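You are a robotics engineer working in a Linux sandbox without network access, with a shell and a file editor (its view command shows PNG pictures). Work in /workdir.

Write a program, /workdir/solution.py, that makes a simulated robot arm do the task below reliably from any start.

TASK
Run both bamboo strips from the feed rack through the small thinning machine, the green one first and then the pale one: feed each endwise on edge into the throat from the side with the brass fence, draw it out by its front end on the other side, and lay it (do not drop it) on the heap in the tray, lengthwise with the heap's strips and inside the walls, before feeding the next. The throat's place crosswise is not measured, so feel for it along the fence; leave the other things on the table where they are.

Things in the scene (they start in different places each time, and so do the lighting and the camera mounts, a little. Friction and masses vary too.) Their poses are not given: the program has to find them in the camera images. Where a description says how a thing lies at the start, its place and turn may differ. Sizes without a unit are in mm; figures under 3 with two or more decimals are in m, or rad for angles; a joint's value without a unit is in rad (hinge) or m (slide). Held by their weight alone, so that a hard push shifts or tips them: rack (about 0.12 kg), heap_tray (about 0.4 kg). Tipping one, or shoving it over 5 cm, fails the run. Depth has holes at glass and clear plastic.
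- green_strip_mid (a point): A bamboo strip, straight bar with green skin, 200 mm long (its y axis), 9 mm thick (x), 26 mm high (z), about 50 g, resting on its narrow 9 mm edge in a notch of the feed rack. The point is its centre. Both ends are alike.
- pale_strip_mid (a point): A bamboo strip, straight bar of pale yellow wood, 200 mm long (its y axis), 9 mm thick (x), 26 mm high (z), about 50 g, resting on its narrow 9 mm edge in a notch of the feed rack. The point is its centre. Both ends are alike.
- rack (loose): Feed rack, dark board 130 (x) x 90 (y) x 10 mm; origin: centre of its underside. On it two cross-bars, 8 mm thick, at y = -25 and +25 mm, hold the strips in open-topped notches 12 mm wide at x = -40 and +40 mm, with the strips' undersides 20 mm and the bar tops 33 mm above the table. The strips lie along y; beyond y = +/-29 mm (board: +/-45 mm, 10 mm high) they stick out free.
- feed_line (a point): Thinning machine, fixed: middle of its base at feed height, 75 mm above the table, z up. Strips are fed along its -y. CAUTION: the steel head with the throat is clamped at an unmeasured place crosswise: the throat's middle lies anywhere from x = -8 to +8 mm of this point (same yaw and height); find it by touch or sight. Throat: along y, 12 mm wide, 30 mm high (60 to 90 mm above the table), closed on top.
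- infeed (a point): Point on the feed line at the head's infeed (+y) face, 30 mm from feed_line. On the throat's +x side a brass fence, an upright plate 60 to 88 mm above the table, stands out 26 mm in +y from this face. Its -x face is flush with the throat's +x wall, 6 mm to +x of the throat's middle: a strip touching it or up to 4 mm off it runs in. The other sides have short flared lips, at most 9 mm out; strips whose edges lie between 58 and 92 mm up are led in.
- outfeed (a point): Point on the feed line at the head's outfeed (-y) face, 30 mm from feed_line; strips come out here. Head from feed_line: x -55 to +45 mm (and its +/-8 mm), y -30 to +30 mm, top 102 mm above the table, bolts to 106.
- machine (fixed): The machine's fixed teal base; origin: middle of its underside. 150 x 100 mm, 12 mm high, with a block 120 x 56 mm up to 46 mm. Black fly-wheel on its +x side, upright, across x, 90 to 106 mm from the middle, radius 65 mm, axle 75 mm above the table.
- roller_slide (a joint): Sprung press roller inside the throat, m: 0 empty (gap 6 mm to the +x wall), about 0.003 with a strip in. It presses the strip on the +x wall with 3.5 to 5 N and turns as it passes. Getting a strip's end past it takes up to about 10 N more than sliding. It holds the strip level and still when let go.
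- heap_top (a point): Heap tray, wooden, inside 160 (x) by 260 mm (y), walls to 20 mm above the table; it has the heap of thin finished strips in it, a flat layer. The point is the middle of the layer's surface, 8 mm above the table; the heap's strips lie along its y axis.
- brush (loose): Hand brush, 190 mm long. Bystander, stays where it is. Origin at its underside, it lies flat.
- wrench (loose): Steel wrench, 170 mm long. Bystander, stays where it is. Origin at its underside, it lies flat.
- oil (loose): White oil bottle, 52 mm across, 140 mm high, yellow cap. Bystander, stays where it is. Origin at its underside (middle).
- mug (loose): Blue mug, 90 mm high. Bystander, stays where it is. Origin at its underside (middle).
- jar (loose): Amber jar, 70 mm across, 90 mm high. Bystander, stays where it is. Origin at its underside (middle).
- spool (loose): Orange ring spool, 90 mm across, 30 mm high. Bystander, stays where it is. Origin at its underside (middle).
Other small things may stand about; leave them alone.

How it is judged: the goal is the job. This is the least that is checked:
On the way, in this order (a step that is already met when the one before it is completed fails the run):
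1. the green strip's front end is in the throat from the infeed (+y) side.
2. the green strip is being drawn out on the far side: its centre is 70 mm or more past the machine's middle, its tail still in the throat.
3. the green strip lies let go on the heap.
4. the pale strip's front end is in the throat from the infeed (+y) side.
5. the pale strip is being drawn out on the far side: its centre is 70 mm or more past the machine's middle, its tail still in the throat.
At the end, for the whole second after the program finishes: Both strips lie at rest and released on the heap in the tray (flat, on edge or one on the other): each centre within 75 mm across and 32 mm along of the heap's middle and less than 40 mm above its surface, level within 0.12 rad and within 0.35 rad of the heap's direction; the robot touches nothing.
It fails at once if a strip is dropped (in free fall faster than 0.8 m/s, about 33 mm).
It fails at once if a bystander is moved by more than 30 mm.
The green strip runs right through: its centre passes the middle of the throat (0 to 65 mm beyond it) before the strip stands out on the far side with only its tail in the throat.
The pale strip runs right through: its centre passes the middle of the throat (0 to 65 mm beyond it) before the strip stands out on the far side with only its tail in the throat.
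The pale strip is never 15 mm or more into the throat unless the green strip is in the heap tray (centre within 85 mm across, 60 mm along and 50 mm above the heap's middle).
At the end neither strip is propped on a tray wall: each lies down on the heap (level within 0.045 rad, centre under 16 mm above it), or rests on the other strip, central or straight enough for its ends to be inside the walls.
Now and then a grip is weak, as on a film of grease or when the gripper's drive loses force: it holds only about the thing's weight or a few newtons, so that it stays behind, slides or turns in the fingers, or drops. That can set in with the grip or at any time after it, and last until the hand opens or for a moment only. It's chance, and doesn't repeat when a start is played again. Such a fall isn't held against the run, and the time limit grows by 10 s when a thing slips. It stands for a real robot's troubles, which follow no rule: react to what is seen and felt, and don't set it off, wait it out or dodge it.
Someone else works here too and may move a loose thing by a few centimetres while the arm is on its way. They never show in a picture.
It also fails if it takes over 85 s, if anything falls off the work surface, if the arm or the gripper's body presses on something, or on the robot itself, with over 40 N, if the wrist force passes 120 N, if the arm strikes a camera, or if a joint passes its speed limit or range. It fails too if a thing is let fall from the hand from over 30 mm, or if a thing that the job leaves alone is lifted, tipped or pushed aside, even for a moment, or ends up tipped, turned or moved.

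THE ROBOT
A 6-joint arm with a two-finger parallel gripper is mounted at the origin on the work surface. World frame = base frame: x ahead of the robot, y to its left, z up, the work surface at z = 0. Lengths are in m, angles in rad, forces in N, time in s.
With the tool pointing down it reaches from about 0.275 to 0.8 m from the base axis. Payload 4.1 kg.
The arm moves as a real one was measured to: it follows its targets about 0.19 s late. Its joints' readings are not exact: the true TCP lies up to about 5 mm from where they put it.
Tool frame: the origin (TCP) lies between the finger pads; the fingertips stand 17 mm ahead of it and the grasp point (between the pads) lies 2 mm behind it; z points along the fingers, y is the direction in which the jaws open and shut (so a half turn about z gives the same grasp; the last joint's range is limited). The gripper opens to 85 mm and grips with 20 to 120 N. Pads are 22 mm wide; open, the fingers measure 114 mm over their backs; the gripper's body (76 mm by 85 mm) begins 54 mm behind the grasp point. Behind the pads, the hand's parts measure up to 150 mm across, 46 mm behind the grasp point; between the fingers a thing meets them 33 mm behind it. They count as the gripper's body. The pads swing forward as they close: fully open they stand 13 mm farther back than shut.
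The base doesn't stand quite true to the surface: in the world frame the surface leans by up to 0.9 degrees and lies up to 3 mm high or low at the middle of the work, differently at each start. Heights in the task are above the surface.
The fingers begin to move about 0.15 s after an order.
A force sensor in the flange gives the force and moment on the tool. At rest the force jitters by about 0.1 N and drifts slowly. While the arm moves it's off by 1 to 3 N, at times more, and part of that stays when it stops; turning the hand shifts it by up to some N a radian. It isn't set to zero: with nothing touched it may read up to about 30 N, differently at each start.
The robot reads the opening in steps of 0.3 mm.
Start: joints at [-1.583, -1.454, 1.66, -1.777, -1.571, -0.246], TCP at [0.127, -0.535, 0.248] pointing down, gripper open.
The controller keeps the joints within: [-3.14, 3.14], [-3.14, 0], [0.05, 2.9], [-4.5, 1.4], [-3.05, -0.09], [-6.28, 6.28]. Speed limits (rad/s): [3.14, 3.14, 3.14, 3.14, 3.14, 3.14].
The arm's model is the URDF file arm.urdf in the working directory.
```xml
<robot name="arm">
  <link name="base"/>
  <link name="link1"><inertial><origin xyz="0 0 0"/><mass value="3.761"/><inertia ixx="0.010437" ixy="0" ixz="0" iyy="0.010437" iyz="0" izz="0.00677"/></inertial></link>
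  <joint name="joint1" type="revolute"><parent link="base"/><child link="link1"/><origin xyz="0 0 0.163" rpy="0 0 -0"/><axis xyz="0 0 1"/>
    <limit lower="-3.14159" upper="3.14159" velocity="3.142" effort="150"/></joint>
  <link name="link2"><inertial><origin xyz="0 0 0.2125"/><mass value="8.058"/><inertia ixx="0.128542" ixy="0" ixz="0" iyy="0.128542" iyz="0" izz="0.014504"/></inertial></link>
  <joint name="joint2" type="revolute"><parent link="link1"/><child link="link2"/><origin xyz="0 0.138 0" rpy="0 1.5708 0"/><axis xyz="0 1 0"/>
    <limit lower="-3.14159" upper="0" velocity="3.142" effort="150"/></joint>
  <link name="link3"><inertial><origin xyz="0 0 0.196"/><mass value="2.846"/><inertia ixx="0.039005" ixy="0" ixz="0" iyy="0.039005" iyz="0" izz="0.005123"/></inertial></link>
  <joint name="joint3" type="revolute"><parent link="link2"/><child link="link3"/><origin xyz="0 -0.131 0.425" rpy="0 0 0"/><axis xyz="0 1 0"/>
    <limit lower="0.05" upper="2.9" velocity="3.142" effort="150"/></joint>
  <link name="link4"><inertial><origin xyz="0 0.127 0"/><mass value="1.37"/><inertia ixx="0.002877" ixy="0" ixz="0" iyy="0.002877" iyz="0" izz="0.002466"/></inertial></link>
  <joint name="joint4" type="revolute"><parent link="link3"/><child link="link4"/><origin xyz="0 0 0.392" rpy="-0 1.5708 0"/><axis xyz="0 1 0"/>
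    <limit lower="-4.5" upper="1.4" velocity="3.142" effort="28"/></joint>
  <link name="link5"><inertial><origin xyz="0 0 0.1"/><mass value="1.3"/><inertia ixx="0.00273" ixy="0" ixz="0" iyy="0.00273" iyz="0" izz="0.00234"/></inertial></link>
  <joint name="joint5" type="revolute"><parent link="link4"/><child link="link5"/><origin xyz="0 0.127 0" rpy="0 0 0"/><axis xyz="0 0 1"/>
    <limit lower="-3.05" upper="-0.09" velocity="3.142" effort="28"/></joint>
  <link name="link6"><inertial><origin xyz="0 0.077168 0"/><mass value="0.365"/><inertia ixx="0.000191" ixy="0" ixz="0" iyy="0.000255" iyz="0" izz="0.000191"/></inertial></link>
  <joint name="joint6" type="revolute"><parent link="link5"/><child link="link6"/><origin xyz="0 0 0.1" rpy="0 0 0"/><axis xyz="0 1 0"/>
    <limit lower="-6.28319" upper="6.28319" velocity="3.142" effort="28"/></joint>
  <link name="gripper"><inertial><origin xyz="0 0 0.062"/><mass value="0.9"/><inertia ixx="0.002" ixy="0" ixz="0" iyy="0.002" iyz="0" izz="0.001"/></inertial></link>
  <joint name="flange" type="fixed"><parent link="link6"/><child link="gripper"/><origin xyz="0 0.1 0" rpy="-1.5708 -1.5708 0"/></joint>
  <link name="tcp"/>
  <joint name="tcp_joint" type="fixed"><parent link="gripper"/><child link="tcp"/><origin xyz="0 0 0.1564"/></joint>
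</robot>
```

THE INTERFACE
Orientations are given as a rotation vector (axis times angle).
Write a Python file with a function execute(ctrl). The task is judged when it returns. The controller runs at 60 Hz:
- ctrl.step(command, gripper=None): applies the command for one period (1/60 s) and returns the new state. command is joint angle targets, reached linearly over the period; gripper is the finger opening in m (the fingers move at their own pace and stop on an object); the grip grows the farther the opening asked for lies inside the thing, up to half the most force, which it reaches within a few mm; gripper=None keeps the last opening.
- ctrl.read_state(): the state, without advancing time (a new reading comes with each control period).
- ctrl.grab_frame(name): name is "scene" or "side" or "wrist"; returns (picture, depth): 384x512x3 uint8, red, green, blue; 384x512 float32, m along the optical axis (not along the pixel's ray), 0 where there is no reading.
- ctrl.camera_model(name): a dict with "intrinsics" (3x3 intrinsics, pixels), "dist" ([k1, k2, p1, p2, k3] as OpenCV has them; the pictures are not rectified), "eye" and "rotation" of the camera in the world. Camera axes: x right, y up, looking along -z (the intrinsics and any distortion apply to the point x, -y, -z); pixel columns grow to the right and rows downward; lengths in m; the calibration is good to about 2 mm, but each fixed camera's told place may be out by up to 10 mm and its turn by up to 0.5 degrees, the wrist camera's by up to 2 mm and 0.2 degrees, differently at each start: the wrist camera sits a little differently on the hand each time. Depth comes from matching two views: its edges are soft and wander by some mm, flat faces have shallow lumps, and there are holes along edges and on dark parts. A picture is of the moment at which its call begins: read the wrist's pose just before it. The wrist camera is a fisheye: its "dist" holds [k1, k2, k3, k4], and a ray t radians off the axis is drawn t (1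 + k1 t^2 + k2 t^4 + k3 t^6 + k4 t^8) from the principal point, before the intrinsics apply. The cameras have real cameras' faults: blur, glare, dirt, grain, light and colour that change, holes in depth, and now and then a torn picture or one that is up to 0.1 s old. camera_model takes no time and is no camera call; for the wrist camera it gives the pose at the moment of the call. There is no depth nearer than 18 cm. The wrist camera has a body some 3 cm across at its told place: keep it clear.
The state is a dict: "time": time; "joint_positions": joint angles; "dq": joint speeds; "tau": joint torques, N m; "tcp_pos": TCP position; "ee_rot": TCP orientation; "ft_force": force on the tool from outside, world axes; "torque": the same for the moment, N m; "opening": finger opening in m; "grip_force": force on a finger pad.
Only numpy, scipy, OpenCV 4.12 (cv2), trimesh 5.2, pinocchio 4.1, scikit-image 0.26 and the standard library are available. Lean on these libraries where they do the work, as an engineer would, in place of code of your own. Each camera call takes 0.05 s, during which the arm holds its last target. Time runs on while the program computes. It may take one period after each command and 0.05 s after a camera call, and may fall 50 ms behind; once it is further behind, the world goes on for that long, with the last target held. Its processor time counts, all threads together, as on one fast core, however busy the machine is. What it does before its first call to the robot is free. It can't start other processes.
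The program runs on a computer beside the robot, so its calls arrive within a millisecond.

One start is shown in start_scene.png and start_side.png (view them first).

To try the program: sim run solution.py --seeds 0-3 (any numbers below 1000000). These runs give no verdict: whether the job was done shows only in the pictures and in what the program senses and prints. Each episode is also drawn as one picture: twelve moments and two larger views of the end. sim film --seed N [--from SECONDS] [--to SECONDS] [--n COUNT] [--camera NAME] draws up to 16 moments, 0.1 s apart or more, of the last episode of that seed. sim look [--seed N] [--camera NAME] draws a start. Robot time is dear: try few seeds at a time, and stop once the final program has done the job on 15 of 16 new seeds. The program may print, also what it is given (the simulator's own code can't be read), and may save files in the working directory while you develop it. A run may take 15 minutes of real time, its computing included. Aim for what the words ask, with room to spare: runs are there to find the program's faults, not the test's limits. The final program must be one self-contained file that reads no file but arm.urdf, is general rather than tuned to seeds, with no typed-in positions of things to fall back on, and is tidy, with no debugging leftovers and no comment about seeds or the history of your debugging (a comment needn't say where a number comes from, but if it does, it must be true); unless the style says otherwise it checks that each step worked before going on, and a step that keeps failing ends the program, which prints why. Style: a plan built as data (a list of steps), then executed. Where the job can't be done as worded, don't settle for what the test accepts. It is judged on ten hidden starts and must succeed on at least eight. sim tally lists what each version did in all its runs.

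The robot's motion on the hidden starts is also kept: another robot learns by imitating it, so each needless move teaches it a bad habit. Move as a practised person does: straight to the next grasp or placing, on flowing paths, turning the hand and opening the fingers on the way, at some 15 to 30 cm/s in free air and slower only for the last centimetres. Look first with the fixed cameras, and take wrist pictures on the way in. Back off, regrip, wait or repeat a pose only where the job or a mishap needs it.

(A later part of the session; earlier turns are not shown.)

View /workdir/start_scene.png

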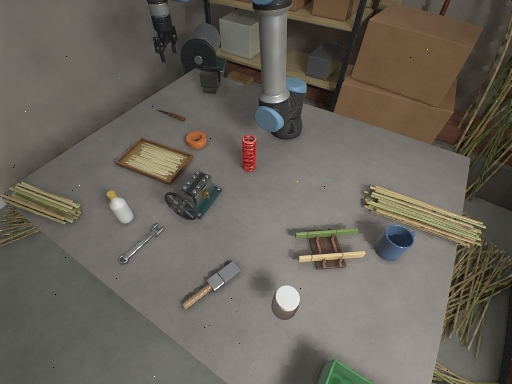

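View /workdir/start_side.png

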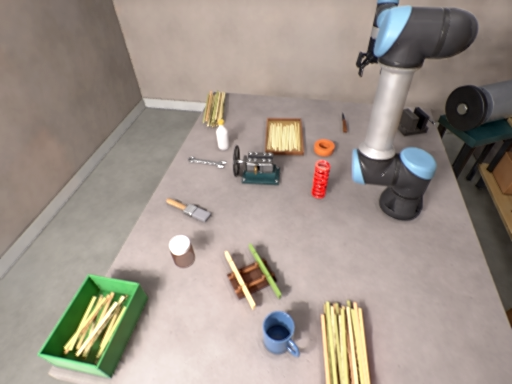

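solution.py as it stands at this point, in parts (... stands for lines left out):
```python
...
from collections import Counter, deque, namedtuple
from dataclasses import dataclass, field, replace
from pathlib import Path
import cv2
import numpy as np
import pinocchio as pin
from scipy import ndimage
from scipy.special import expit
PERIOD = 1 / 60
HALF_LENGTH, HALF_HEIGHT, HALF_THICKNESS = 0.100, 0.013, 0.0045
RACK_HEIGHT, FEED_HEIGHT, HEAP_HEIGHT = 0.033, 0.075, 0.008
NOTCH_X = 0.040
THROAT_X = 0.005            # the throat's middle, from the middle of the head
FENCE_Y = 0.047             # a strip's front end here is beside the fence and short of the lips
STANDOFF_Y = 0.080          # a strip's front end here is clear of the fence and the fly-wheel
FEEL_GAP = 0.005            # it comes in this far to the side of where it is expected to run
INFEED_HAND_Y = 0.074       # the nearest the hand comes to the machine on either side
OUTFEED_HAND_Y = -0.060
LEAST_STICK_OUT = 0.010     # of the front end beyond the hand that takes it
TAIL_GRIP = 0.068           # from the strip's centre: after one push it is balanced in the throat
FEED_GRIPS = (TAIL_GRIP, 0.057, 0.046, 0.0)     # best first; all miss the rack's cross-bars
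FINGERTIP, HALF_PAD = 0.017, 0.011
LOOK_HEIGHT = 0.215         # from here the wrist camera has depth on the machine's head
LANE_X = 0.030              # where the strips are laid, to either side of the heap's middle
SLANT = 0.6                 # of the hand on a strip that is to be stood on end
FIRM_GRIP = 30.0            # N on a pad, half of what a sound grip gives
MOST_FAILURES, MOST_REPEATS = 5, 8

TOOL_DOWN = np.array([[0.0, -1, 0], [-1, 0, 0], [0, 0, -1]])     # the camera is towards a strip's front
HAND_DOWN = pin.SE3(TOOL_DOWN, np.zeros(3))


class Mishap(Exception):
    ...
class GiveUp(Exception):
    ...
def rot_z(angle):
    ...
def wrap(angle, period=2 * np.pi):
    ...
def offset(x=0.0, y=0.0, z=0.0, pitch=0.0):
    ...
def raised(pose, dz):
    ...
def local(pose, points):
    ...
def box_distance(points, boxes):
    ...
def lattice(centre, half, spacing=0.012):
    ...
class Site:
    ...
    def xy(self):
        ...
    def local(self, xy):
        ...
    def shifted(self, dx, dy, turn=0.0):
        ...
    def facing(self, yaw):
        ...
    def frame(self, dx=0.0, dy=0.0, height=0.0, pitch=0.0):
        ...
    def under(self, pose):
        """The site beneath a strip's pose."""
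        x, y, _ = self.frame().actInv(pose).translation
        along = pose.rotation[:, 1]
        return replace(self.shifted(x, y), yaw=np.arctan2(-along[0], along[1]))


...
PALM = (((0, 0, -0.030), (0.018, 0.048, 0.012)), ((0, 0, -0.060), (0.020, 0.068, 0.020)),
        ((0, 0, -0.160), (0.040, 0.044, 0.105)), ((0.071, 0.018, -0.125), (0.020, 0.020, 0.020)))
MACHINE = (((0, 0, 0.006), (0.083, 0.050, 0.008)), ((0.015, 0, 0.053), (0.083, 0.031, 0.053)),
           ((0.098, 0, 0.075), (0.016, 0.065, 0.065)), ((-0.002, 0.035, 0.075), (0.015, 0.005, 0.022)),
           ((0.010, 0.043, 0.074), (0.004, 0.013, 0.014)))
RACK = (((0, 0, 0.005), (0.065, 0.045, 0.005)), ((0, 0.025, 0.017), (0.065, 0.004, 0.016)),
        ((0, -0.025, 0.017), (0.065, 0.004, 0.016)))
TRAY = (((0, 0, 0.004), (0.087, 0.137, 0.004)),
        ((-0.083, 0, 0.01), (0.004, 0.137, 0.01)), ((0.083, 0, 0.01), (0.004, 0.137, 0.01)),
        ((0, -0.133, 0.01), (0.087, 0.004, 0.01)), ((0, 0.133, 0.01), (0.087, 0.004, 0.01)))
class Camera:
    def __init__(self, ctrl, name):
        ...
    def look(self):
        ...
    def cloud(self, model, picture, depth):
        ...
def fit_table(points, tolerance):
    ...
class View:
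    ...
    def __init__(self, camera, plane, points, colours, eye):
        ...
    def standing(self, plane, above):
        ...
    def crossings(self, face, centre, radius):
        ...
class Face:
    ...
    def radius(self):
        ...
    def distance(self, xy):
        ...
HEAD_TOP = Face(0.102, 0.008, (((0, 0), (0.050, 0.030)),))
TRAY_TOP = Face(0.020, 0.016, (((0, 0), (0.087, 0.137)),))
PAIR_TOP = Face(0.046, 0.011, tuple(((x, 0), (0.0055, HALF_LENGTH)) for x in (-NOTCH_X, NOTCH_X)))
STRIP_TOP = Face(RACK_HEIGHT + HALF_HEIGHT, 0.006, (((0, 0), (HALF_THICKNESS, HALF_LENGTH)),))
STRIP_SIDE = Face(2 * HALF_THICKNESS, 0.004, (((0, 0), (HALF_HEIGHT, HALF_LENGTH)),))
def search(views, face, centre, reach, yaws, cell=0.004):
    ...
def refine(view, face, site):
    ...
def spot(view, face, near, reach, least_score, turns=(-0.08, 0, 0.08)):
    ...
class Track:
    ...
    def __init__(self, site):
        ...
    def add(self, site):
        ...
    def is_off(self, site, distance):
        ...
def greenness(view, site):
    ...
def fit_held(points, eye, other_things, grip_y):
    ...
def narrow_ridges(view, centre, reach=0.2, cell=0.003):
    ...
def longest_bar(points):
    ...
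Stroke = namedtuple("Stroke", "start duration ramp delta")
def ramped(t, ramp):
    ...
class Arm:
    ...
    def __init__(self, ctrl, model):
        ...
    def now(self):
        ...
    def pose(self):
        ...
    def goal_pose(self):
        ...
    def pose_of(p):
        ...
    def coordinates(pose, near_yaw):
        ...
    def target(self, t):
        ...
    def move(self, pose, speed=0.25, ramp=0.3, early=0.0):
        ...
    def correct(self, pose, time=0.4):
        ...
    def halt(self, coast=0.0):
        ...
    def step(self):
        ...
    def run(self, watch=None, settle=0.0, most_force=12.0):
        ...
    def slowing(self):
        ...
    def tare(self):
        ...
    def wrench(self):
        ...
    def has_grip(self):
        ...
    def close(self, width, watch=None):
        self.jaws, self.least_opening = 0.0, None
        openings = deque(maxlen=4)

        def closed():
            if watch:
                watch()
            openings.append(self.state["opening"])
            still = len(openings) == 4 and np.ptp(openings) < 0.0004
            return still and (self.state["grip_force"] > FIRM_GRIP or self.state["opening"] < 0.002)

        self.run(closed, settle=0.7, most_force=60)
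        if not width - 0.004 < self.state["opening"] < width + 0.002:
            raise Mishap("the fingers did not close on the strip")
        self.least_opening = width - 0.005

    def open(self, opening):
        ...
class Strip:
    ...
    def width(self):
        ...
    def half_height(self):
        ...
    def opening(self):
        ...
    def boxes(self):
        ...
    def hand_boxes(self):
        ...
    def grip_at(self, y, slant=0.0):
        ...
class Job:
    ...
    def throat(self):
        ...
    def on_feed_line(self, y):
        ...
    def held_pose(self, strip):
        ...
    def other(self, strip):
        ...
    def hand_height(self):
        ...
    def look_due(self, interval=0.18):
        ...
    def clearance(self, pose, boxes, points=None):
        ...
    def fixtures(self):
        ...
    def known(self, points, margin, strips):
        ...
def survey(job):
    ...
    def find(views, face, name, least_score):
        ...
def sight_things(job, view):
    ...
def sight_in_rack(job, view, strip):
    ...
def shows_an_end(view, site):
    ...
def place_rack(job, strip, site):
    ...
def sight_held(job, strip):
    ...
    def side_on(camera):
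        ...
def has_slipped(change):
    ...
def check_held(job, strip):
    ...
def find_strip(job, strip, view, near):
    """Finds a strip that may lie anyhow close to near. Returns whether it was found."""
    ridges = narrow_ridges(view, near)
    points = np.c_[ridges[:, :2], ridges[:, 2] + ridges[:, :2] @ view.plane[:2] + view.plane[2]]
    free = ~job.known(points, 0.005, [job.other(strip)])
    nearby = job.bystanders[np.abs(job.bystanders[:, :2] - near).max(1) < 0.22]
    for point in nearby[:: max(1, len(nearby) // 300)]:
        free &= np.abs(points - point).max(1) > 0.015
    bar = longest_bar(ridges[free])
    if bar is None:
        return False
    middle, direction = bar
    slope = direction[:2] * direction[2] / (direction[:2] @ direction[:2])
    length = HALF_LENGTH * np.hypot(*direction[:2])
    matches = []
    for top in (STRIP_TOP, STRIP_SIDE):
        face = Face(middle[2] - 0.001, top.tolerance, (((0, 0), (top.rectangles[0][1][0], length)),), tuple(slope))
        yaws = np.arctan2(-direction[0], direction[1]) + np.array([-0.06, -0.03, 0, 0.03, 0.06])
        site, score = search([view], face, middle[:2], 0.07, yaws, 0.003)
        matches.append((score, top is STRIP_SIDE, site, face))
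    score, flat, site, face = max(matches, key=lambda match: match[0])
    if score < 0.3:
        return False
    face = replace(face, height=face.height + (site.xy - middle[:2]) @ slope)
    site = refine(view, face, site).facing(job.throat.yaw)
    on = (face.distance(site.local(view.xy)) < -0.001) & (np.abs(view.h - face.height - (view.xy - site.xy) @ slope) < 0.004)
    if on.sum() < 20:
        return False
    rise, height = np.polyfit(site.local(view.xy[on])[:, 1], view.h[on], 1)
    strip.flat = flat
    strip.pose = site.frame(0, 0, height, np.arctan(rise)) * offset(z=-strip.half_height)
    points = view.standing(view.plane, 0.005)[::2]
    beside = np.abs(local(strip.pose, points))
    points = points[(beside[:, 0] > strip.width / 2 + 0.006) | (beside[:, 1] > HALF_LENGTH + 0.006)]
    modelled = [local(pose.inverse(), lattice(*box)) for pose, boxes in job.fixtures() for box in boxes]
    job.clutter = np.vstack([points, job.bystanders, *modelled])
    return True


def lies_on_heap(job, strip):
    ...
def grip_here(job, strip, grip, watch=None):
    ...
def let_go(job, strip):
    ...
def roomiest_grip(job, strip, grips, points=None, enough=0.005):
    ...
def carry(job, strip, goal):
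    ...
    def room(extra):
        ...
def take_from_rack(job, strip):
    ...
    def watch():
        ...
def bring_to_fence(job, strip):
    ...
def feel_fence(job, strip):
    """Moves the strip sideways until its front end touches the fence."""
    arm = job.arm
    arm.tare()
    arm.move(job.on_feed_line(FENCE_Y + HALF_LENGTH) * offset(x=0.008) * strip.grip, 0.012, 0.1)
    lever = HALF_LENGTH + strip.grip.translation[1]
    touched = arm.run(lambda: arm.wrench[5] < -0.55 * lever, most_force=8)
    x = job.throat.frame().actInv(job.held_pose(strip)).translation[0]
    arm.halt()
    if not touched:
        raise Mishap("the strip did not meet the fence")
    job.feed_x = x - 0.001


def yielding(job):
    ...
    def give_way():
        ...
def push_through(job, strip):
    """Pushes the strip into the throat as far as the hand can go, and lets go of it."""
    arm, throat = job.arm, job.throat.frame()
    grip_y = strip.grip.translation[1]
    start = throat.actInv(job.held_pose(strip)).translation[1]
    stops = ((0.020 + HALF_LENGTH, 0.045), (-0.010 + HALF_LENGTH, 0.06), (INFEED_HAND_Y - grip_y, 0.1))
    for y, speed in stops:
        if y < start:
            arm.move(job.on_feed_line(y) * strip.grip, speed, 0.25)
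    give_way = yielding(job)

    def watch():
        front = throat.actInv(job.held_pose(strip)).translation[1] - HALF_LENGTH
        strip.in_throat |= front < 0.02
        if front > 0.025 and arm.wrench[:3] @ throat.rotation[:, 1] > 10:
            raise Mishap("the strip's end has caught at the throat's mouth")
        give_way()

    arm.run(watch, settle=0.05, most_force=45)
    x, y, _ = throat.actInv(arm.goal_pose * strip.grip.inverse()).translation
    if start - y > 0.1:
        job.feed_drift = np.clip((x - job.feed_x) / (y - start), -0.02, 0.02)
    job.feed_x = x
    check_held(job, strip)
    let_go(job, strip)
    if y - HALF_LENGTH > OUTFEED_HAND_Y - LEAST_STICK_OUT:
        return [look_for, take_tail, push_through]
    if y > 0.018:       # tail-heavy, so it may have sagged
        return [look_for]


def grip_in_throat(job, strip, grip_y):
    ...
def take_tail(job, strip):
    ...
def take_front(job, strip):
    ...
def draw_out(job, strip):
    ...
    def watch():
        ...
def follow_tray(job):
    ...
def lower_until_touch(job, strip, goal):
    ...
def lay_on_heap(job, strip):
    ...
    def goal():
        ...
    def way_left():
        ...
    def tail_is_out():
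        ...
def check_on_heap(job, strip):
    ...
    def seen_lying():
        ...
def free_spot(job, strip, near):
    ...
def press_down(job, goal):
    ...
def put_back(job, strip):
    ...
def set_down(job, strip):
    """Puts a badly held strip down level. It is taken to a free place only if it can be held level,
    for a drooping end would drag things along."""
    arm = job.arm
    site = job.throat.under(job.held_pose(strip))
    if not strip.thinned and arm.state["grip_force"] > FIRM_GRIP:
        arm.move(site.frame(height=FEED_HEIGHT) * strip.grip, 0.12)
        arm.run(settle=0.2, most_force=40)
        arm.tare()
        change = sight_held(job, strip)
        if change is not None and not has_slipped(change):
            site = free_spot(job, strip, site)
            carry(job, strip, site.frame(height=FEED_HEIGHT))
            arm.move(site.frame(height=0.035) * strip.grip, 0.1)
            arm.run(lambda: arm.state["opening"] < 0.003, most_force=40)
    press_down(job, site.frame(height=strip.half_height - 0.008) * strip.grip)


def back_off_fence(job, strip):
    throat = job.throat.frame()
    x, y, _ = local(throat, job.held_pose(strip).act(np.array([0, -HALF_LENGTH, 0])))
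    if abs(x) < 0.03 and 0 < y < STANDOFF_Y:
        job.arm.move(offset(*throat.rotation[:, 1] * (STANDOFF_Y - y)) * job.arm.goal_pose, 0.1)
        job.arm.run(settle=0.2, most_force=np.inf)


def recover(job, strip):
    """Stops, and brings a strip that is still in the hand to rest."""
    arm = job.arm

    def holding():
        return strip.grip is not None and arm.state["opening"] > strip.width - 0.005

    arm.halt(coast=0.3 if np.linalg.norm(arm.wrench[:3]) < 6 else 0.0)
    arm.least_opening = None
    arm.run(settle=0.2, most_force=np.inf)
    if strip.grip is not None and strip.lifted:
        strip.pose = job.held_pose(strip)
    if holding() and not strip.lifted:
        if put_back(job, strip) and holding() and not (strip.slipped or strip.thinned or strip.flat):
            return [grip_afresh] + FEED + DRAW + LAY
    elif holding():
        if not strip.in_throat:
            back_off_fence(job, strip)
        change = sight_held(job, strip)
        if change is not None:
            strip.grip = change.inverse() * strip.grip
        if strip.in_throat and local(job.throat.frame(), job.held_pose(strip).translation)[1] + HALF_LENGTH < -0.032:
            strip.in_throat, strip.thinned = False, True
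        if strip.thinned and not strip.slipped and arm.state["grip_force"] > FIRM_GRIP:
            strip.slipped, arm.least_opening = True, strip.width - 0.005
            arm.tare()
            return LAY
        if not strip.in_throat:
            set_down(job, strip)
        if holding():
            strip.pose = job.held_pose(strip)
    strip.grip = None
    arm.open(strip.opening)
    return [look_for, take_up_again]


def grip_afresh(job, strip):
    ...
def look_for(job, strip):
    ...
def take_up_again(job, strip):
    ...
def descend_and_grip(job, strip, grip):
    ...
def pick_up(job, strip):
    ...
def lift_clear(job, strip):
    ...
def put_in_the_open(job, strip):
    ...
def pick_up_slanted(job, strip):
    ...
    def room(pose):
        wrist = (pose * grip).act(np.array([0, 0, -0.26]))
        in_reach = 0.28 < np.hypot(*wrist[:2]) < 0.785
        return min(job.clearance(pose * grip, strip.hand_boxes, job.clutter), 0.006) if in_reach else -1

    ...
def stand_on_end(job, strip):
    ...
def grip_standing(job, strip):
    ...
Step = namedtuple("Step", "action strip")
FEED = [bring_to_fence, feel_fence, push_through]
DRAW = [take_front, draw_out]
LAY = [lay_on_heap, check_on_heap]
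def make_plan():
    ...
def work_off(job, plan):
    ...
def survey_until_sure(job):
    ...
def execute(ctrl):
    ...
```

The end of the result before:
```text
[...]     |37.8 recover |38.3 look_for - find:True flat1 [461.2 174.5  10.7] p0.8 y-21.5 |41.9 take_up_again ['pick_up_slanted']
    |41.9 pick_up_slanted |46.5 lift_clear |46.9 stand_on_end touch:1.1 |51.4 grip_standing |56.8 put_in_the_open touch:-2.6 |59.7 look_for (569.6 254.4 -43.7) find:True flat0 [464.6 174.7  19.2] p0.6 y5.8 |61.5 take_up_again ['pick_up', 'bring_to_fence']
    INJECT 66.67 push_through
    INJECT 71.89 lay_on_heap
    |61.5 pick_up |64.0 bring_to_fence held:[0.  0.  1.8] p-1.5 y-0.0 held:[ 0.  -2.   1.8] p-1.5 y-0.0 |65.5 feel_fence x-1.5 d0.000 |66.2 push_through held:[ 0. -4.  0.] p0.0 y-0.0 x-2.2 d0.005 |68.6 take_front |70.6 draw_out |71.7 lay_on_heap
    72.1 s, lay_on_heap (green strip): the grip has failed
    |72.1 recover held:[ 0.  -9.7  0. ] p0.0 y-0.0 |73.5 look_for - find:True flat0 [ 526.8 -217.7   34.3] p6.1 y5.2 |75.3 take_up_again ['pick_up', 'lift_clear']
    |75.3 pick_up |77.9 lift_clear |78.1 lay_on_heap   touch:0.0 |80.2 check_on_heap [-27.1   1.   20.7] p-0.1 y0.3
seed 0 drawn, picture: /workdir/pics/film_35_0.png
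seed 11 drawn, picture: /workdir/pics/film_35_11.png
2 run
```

```bash
cd /workdir; python - <<'E'
s=open('solution.py').read()
def rep(a,b):
    global s
    assert s.count(a)==1,a
    s=s.replace(a,b)
rep("""        along = pose.rotation[:, 1]
        return replace(self.shifted(x, y), yaw=np.arctan2(-along[0], along[1]))""","""        return replace(self.shifted(x, y), yaw=np.arctan2(pose.rotation[1, 0], pose.rotation[0, 0]))""")
rep("if not width - 0.004 < self","if not width / 2 < self")
rep("self.least_opening = width - 0.005","self.least_opening = width / 2")
rep("True, strip.width - 0.005","True, strip.width / 2")
rep('> strip.width - 0.005','> strip.width / 2')
rep("MOST_FAILURES, MOST_REPEATS = ","MOST_TILT = 0.72            # of the hand near the table, which the wrist must clear\nMOST_FAILURES, MOST_REPEATS = ")
rep("""        in_reach = 0.28 < np.hypot(*wrist[:2]) < 0.785
        return min(job.clearance(pose * grip, strip.hand_boxes, job.clutter), 0.006) if in_reach else -1""",
"""        in_reach = 0.28 < np.hypot(*wrist[:2]) < 0.785 and -(pose * grip).rotation[2, 2] > np.cos(MOST_TILT)
        return min(job.clearance(pose * grip, strip.hand_boxes, job.clutter), 0.001) if in_reach else -1""")
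rep("""        change = sight_held(job, strip)
        if change is not None:
            strip.grip = change.inverse() * strip.grip
        if strip.in_throat and local(job.throat.frame(), job.held_pose(strip).translation)[1] + HALF_LENGTH < -0.032:
            strip.in_throat, strip.thinned = False, True
""","""XX""")
rep("""        if not strip.in_throat:
            back_off_fence(job, strip)
XX""","""        measure_grip(job, strip)
        centre = local(job.throat.frame(), job.held_pose(strip).translation)[1]
        strip.thinned |= strip.in_throat and centre + HALF_LENGTH < -0.032
        strip.in_throat &= not strip.thinned and centre - HALF_LENGTH < 0.015
        if not strip.in_throat:
            back_off_fence(job, strip)
""")
rep('''def recover(job''','''def measure_grip(job, strip):
    """Takes over how the strip is seen to lie in the fingers, as far as the hand can make up for it."""
    change = sight_held(job, strip)
    if change is not None:
        grip = change.inverse() * strip.grip
        tilt = np.arctan2(grip.rotation[1, 2], -grip.rotation[2, 2])
        strip.grip = offset(*grip.translation, np.clip(tilt, -MOST_TILT, MOST_TILT)) * HAND_DOWN


def recover(job''')
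rep("""    arm.run(watch, settle=0.05, most_force=45)
    x, y, _""","""    arm.run(watch, settle=0.05, most_force=45)
    check_held(job, strip)
    x, y, _""")
rep("""    job.feed_x = x
    check_held(job, strip)
""","""    job.feed_x = x
""")
open('solution.py','w').write(s)
E
python -c "
import solution as S,numpy as np
for sl in(0,.6):
    g=S.Strip('a',0,None).grip_at(.05,sl);print(np.arctan2(g.rotation[1,2],-g.rotation[2,2]))"
sim run dev/run.py --seeds 12-17 | cut -c1-520
```

```text
0.0
-0.6
seed 12: ran (41.18 s, 0.25 s of it while the program computed)
  peaks (forces smoothed over 0.04 s; joint_speed as a share of its limit): {'wrist_N': 10.56, 'joint_speed': 0.26}
  printed:
    survey head(502.7 106.2 0.9) rack(588.3 328.3 -15.9) tray(579.9 -238.5 -10.1) green+0.04 |0.2 take_from_rack - - - -
    4.6 s, take_from_rack (green strip): the wrist camera has not confirmed the strip and the machine
    |4.6 recover |4.9 look_for (631.3 318.3 -16.0) find:True flat0 [630.7 318.5  37.3] p-0.2 y-16.1 |6.2 take_up_again ['pick_up', 'bring_to_fence']
    |6.2 pick_up |8.7 bring_to_fence held:[0. 0. 0.] p0.0 y-0.0 held:[ 0. -2.  0.] p0.0 y-0.0 |10.5 feel_fence x-2.0 d0.000 |11.1 push_through held:[0. 0. 0.] p0.0 y-0.0 x-1.7 d0.000 |12.9 look_for - find:True flat0 [513.9 177.6  74.1] p-5.2 y0.7 |14.3 take_tail |16.3 push_through held:[0. 4. 0.] p0.0 y-0.0 x-2.2 d0.000 |17.5 take_front |19.5 draw_out |20.6 lay_on_heap held:[ 0.   6.6 -2. ] p-1.5 y-0.0   touch:2.0 |22.9 check_on_heap [33.7  2.9 24.5] p-0.3 y0.2
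    |24.0 take_from_rack - (554.6 334.4 -16.1) (554.1 333.5 -15.9) (554.0 333.8 -16.1) (554.0 333.4 -15.9) head(506.4 103.4 -0.4) n5 tray(585.3 -240.6 -9.8) n5 s68
    |28.0 bring_to_fence held:[ 0. -2.  0.] p0.0 y-0.0 held:[ 0.  -2.   1.8] p-1.5 y-0.0 |29.6 feel_fence x-1.2 d0.000 |30.4 push_through held:[ 0.  -4.  -1.9] p1.5 y-0.0 x-2.0 d0.005 |32.8 take_front |34.8 draw_out |35.9 lay_on_heap held:[ 0.  -5.6  0. ] p0.0 y-0.0   touch:0.6 |38.3 check_on_heap [-28.4  -4.9  20.9] p-0.0 y-0.1
    Both strips are thinned and lie on the heap.
    log r 917622
seed 13: ran (40.8 s, 0.17 s of it while the program computed)
  peaks (forces smoothed over 0.04 s; joint_speed as a share of its limit): {'wrist_N': 16.82, 'joint_speed': 0.4}; upsets: ['heap_tray was moved 32 mm at 1.5 s']
  printed:
    survey head(538.7 -14.5 -1.4) rack(523.2 208.1 -20.0) tray(415.2 -247.1 5.2) green+0.04 |0.1 take_from_rack - (566.4 191.7 -20.4) (568.4 195.6 -20.3) (568.0 194.4 -20.6) (567.5 194.0 -20.3) head(545.6 -20.4 0.3) n5 tray(406.4 -279.7 5.6) n5 s68
    |5.6 bring_to_fence
    5.8 s, bring_to_fence (green strip): the grip has failed
    |5.8 recover |6.8 grip_afresh |7.5 bring_to_fence
    7.7 s, bring_to_fence (green strip): the grip has failed
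    |7.7 recover |8.9 look_for (568.4 191.4 -20.5) find:True flat0 [568.5 190.8  38. ] p0.1 y-20.5 |10.4 take_up_again ['pick_up', 'bring_to_fence']
    |10.4 pick_up |12.8 bring_to_fence held:[ 0.  -3.9 -3.8] p3.0 y-0.0 held:[0.  6.5 8.1] p-7.5 y-0.0 held:[0.  0.  1.8] p-1.5 y-0.0 |14.3 feel_fence x-0.1 d0.000 |15.0 push_through held:[ 0. -2.  0.] p0.0 y-0.0 x-1.0 d0.007 |17.5 take_front |19.4 draw_out |20.5 lay_on_heap held:[ 0.  -5.7  0. ] p0.0 y-0.0   touch:-0.0 |22.9 check_on_heap [-28.3 -10.4  20.1] p-0.1 y0.0
    |23.9 take_from_rack - (493.9 238.3 -21.5) (493.6 220.4 -20.5) (493.3 219.2 -20.6) - head(544.9 -19.6 0.8) n5 tray(406.5 -279.9 5.7) n5 s68
    |27.8 bring_to_fence held:[ 0. -4.  0.] p0.0 y-0.0 held:[ 0. -4.  0.] p0.0 y-0.0 |29.3 feel_fence x0.5 d0.007 |30.1 push_through held:[ 0.  -2.   1.8] p-1.5 y-0.0 x0.4 d0.001 |32.6 take_front |34.5 draw_out |35.6 lay_on_heap held:[0.  2.3 0. ] p0.0 y-0.0   touch:0.2 |37.9 check_on_heap [33.4 -5.3 19.4] p-0.1 y0.0
    Both strips are thinned and lie on the heap.
    log r 948508
seed 14: ran (35.32 s, 0.22 s of it while the program computed)
  peaks (forces smoothed over 0.04 s; joint_speed as a share of its limit): {'wrist_N': 11.3, 'joint_speed': 0.26}
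  printed:
    survey head(506.0 83.5 -1.9) rack(465.5 407.5 15.0) tray(520.8 -258.9 4.4) green-0.04 |0.1 take_from_rack - - (434.4 391.8 14.4) (434.6 391.9 14.5) (433.8 392.1 14.8) - head(513.9 78.3 -3.2) n4 tray(520.8 -258.9 4.4) n0 s68
    |5.9 bring_to_fence held:[0. 0. 0.] p0.0 y-0.0 held:[ 0.  10.  -1.5] p1.5 y-0.0 |7.9 feel_fence x-0.3 d0.000 |8.6 push_through held:[0. 4. 0.] p0.0 y-0.0 x-0.9 d0.004 |11.1 take_front |13.0 draw_out |14.1 lay_on_heap held:[ 0.  -4.8  0. ] p0.0 y-0.0 TRAYMOVED (527.4 -265.3 4.6)  touch:0.0 |16.5 check_on_heap [-27.   -3.2  19.8] p-0.3 y0.1
    |17.4 take_from_rack - (511.2 413.9 14.0) (511.7 412.4 14.1) (511.9 412.2 13.7) (511.8 412.8 13.7) - head(514.3 77.8 -3.2) n5 tray(528.6 -266.0 4.1) n5 s68
    |21.7 bring_to_fence held:[ 0.  -4.  -1.9] p1.5 y-0.0 held:[0. 0. 0.] p0.0 y-0.0 |23.6 feel_fence x-0.9 d0.004 |24.3 push_through held:[ 0.  -4.   1.9] p-1.5 y-0.0 x-1.3 d0.002 |26.8 take_front |28.8 draw_out |29.9 lay_on_heap held:[ 0.  -5.6  0. ] p0.0 y-0.0   touch:0.0 |32.4 check_on_heap [34.8 -5.2 20.4] p-0.0 y0.3
    Both strips are thinned and lie on the heap.
    log r 931864
seed 15: ran (34.26 s, 0.19 s of it while the program computed)
  peaks (forces smoothed over 0.04 s; joint_speed as a share of its limit): {'wrist_N': 16.51, 'joint_speed': 0.3}
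  printed:
    survey head(575.8 102.5 -0.7) rack(451.6 262.6 -19.9) tray(421.1 -241.4 5.8) green-0.04 |0.2 take_from_rack (421.8 269.7 -19.7) (421.5 268.6 -20.0) (423.2 271.8 -19.7) (422.0 268.8 -19.9) (422.2 269.6 -19.6) head(586.6 100.0 -1.0) n3 tray(437.3 -244.1 6.2) n5 s68
    |5.7 bring_to_fence held:[0.  0.  1.8] p-1.5 y-0.0 held:[ 0.  -4.   1.9] p-1.5 y-0.0 |7.5 feel_fence x-1.7 d0.000 |8.1 push_through held:[ 0. -4.  0.] p0.0 y-0.0 x-3.1 d0.010 |10.6 take_front |12.5 draw_out |13.6 lay_on_heap held:[ 0.  -6.9  0. ] p0.0 y-0.0   touch:0.6 |16.2 check_on_heap [-24.2  -6.2  21. ] p-0.0 y-0.5
    |17.2 take_from_rack - - (503.5 248.6 -21.1) (503.4 248.7 -21.0) (504.1 249.8 -21.1) - head(586.6 99.7 -1.0) n5 tray(436.7 -243.4 6.3) n5 s68
    |20.9 bring_to_fence held:[0. 0. 0.] p0.0 y-0.0 held:[ 0.  -2.   1.8] p-1.5 y-0.0 |22.4 feel_fence x-1.6 d0.010 |23.3 push_through held:[ 0. -2.  0.] p0.0 y-0.0 x-3.2 d0.011 |25.8 take_front |27.7 draw_out |28.8 lay_on_heap held:[  0.  -10.9   0. ] p0.0 y-0.0   touch:0.4 |31.4 check_on_heap [42.1 -4.4 20.8] p-0.0 y-0.5
    Both strips are thinned and lie on the heap.
    log r 918129
seed 16: ran (33.32 s, 0.11 s of it while the program computed)
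  peaks (forces smoothed over 0.04 s; joint_speed as a share of its limit): {'wrist_N': 14.4, 'joint_speed': 0.34}; upsets: ['heap_tray was moved 20 mm at 1.3 s']
  printed:
    survey head(473.6 -35.1 2.5) rack(559.6 217.5 -27.2) tray(411.7 -283.9 -8.5) green+0.04 |0.1 take_from_rack - - (599.8 195.1 -26.1) (600.9 197.2 -26.5) (599.0 193.9 -26.4) - head(475.3 -45.7 2.6) n3 tray(434.8 -298.7 -7.9) n5 s68
    |5.5 bring_to_fence held:[ 0. -6.  0.] p0.0 y-0.0 held:[ 0. -6.  0.] p0.0 y-0.0 |7.4 feel_fence x-0.3 d0.000 |8.1 push_through held:[ 0. -2.  0.] p0.0 y-0.0 x-1.3 d0.007 |10.6 take_front |12.6 draw_out |13.7 lay_on_heap held:[ 0.  -8.9  0. ] p0.0 y-0.0   touch:0.6 |15.7 check_on_heap [-26.4  -4.4  20.5] p-0.1 y-0.0
    |16.5 take_from_rack - (523.6 222.5 -26.8) (523.9 222.3 -26.7) (525.2 223.8 -26.6) (524.9 224.2 -26.7) head(476.5 -45.6 3.1) n5 tray(434.6 -299.1 -8.0) n5 s68
    |20.4 bring_to_fence held:[ 0.  -5.9 -3.9] p3.0 y-0.0 held:[ 0. -4.  0.] p0.0 y-0.0 |22.1 feel_fence x-1.2 d0.007 |22.9 push_through held:[ 0.  -6.   1.9] p-1.5 y-0.0 x-1.7 d0.004 |25.3 take_front |27.3 draw_out |28.4 lay_on_heap held:[ 0.  -3.7  0. ] p0.0 y-0.0   touch:0.6 |30.5 check_on_heap [36.7 -5.1 20.4] p-0.1 y0.6
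    Both strips are thinned and lie on the heap.
    log r 946736
seed 17: ran (35.53 s, 0.14 s of it while the program computed)
  peaks (forces smoothed over 0.04 s; joint_speed as a share of its limit): {'wrist_N': 11.42, 'joint_speed': 0.27}
  printed:
    survey head(573.7 69.1 -0.6) rack(429.9 212.2 -23.1) tray(444.9 -400.3 9.8) green-0.04 |0.1 take_from_rack (392.6 228.0 -23.5) (392.0 227.3 -23.1) (393.1 229.1 -23.7) (391.9 227.5 -23.3) (391.8 227.1 -23.3) head(571.4 62.6 1.5) n4 tray(442.7 -406.2 9.8) n2 s68
    |5.5 bring_to_fence held:[ 0. -8. -2.] p1.5 y-0.0 held:[ 0. -4.  0.] p0.0 y-0.0 |7.4 feel_fence x0.7 d0.000 |8.2 push_through held:[ 0. -6.  0.] p0.0 y-0.0 x0.1 d0.004 |10.6 take_front |12.6 draw_out |13.7 lay_on_heap held:[  0.  -15.7  -1.5] p-1.5 y-0.0   touch:0.2 |16.8 check_on_heap [-27.8  -6.5  20. ] p-0.0 y0.8
    |17.6 take_from_rack (464.5 191.1 -23.4) (463.6 190.4 -23.3) (463.3 189.2 -23.2) (463.6 189.3 -23.5) (463.4 190.0 -23.5) head(571.4 62.3 1.1) n5 tray(441.3 -406.0 9.8) n5 s68
    |21.6 bring_to_fence held:[ 0.  -4.   1.9] p-1.5 y-0.0 held:[ 0. -2.  0.] p0.0 y-0.0 |23.3 feel_fence x0.4 d0.004 |24.1 push_through held:[ 0. -4.  0.] p0.0 y-0.0 x-0.5 d0.006 |26.6 take_front |28.5 draw_out |29.6 lay_on_heap held:[ 0.  -9.6  0. ] p0.0 y-0.0   touch:0.4 |32.7 check_on_heap [36.7 -4.2 20.2] p-0.0 y0.1
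    Both strips are thinned and lie on the heap.
    log r 931902
seed 12 drawn, picture: /workdir/pics/film_41_12.png
seed 13 drawn, picture: /workdir/pics/film_41_13.png
seed 14 drawn, picture: /workdir/pics/film_41_14.png
seed 15 drawn, picture: /workdir/pics/film_41_15.png
seed 16 drawn, picture: /workdir/pics/film_41_16.png
seed 17 drawn, picture: /workdir/pics/film_41_17.png
6 run
```

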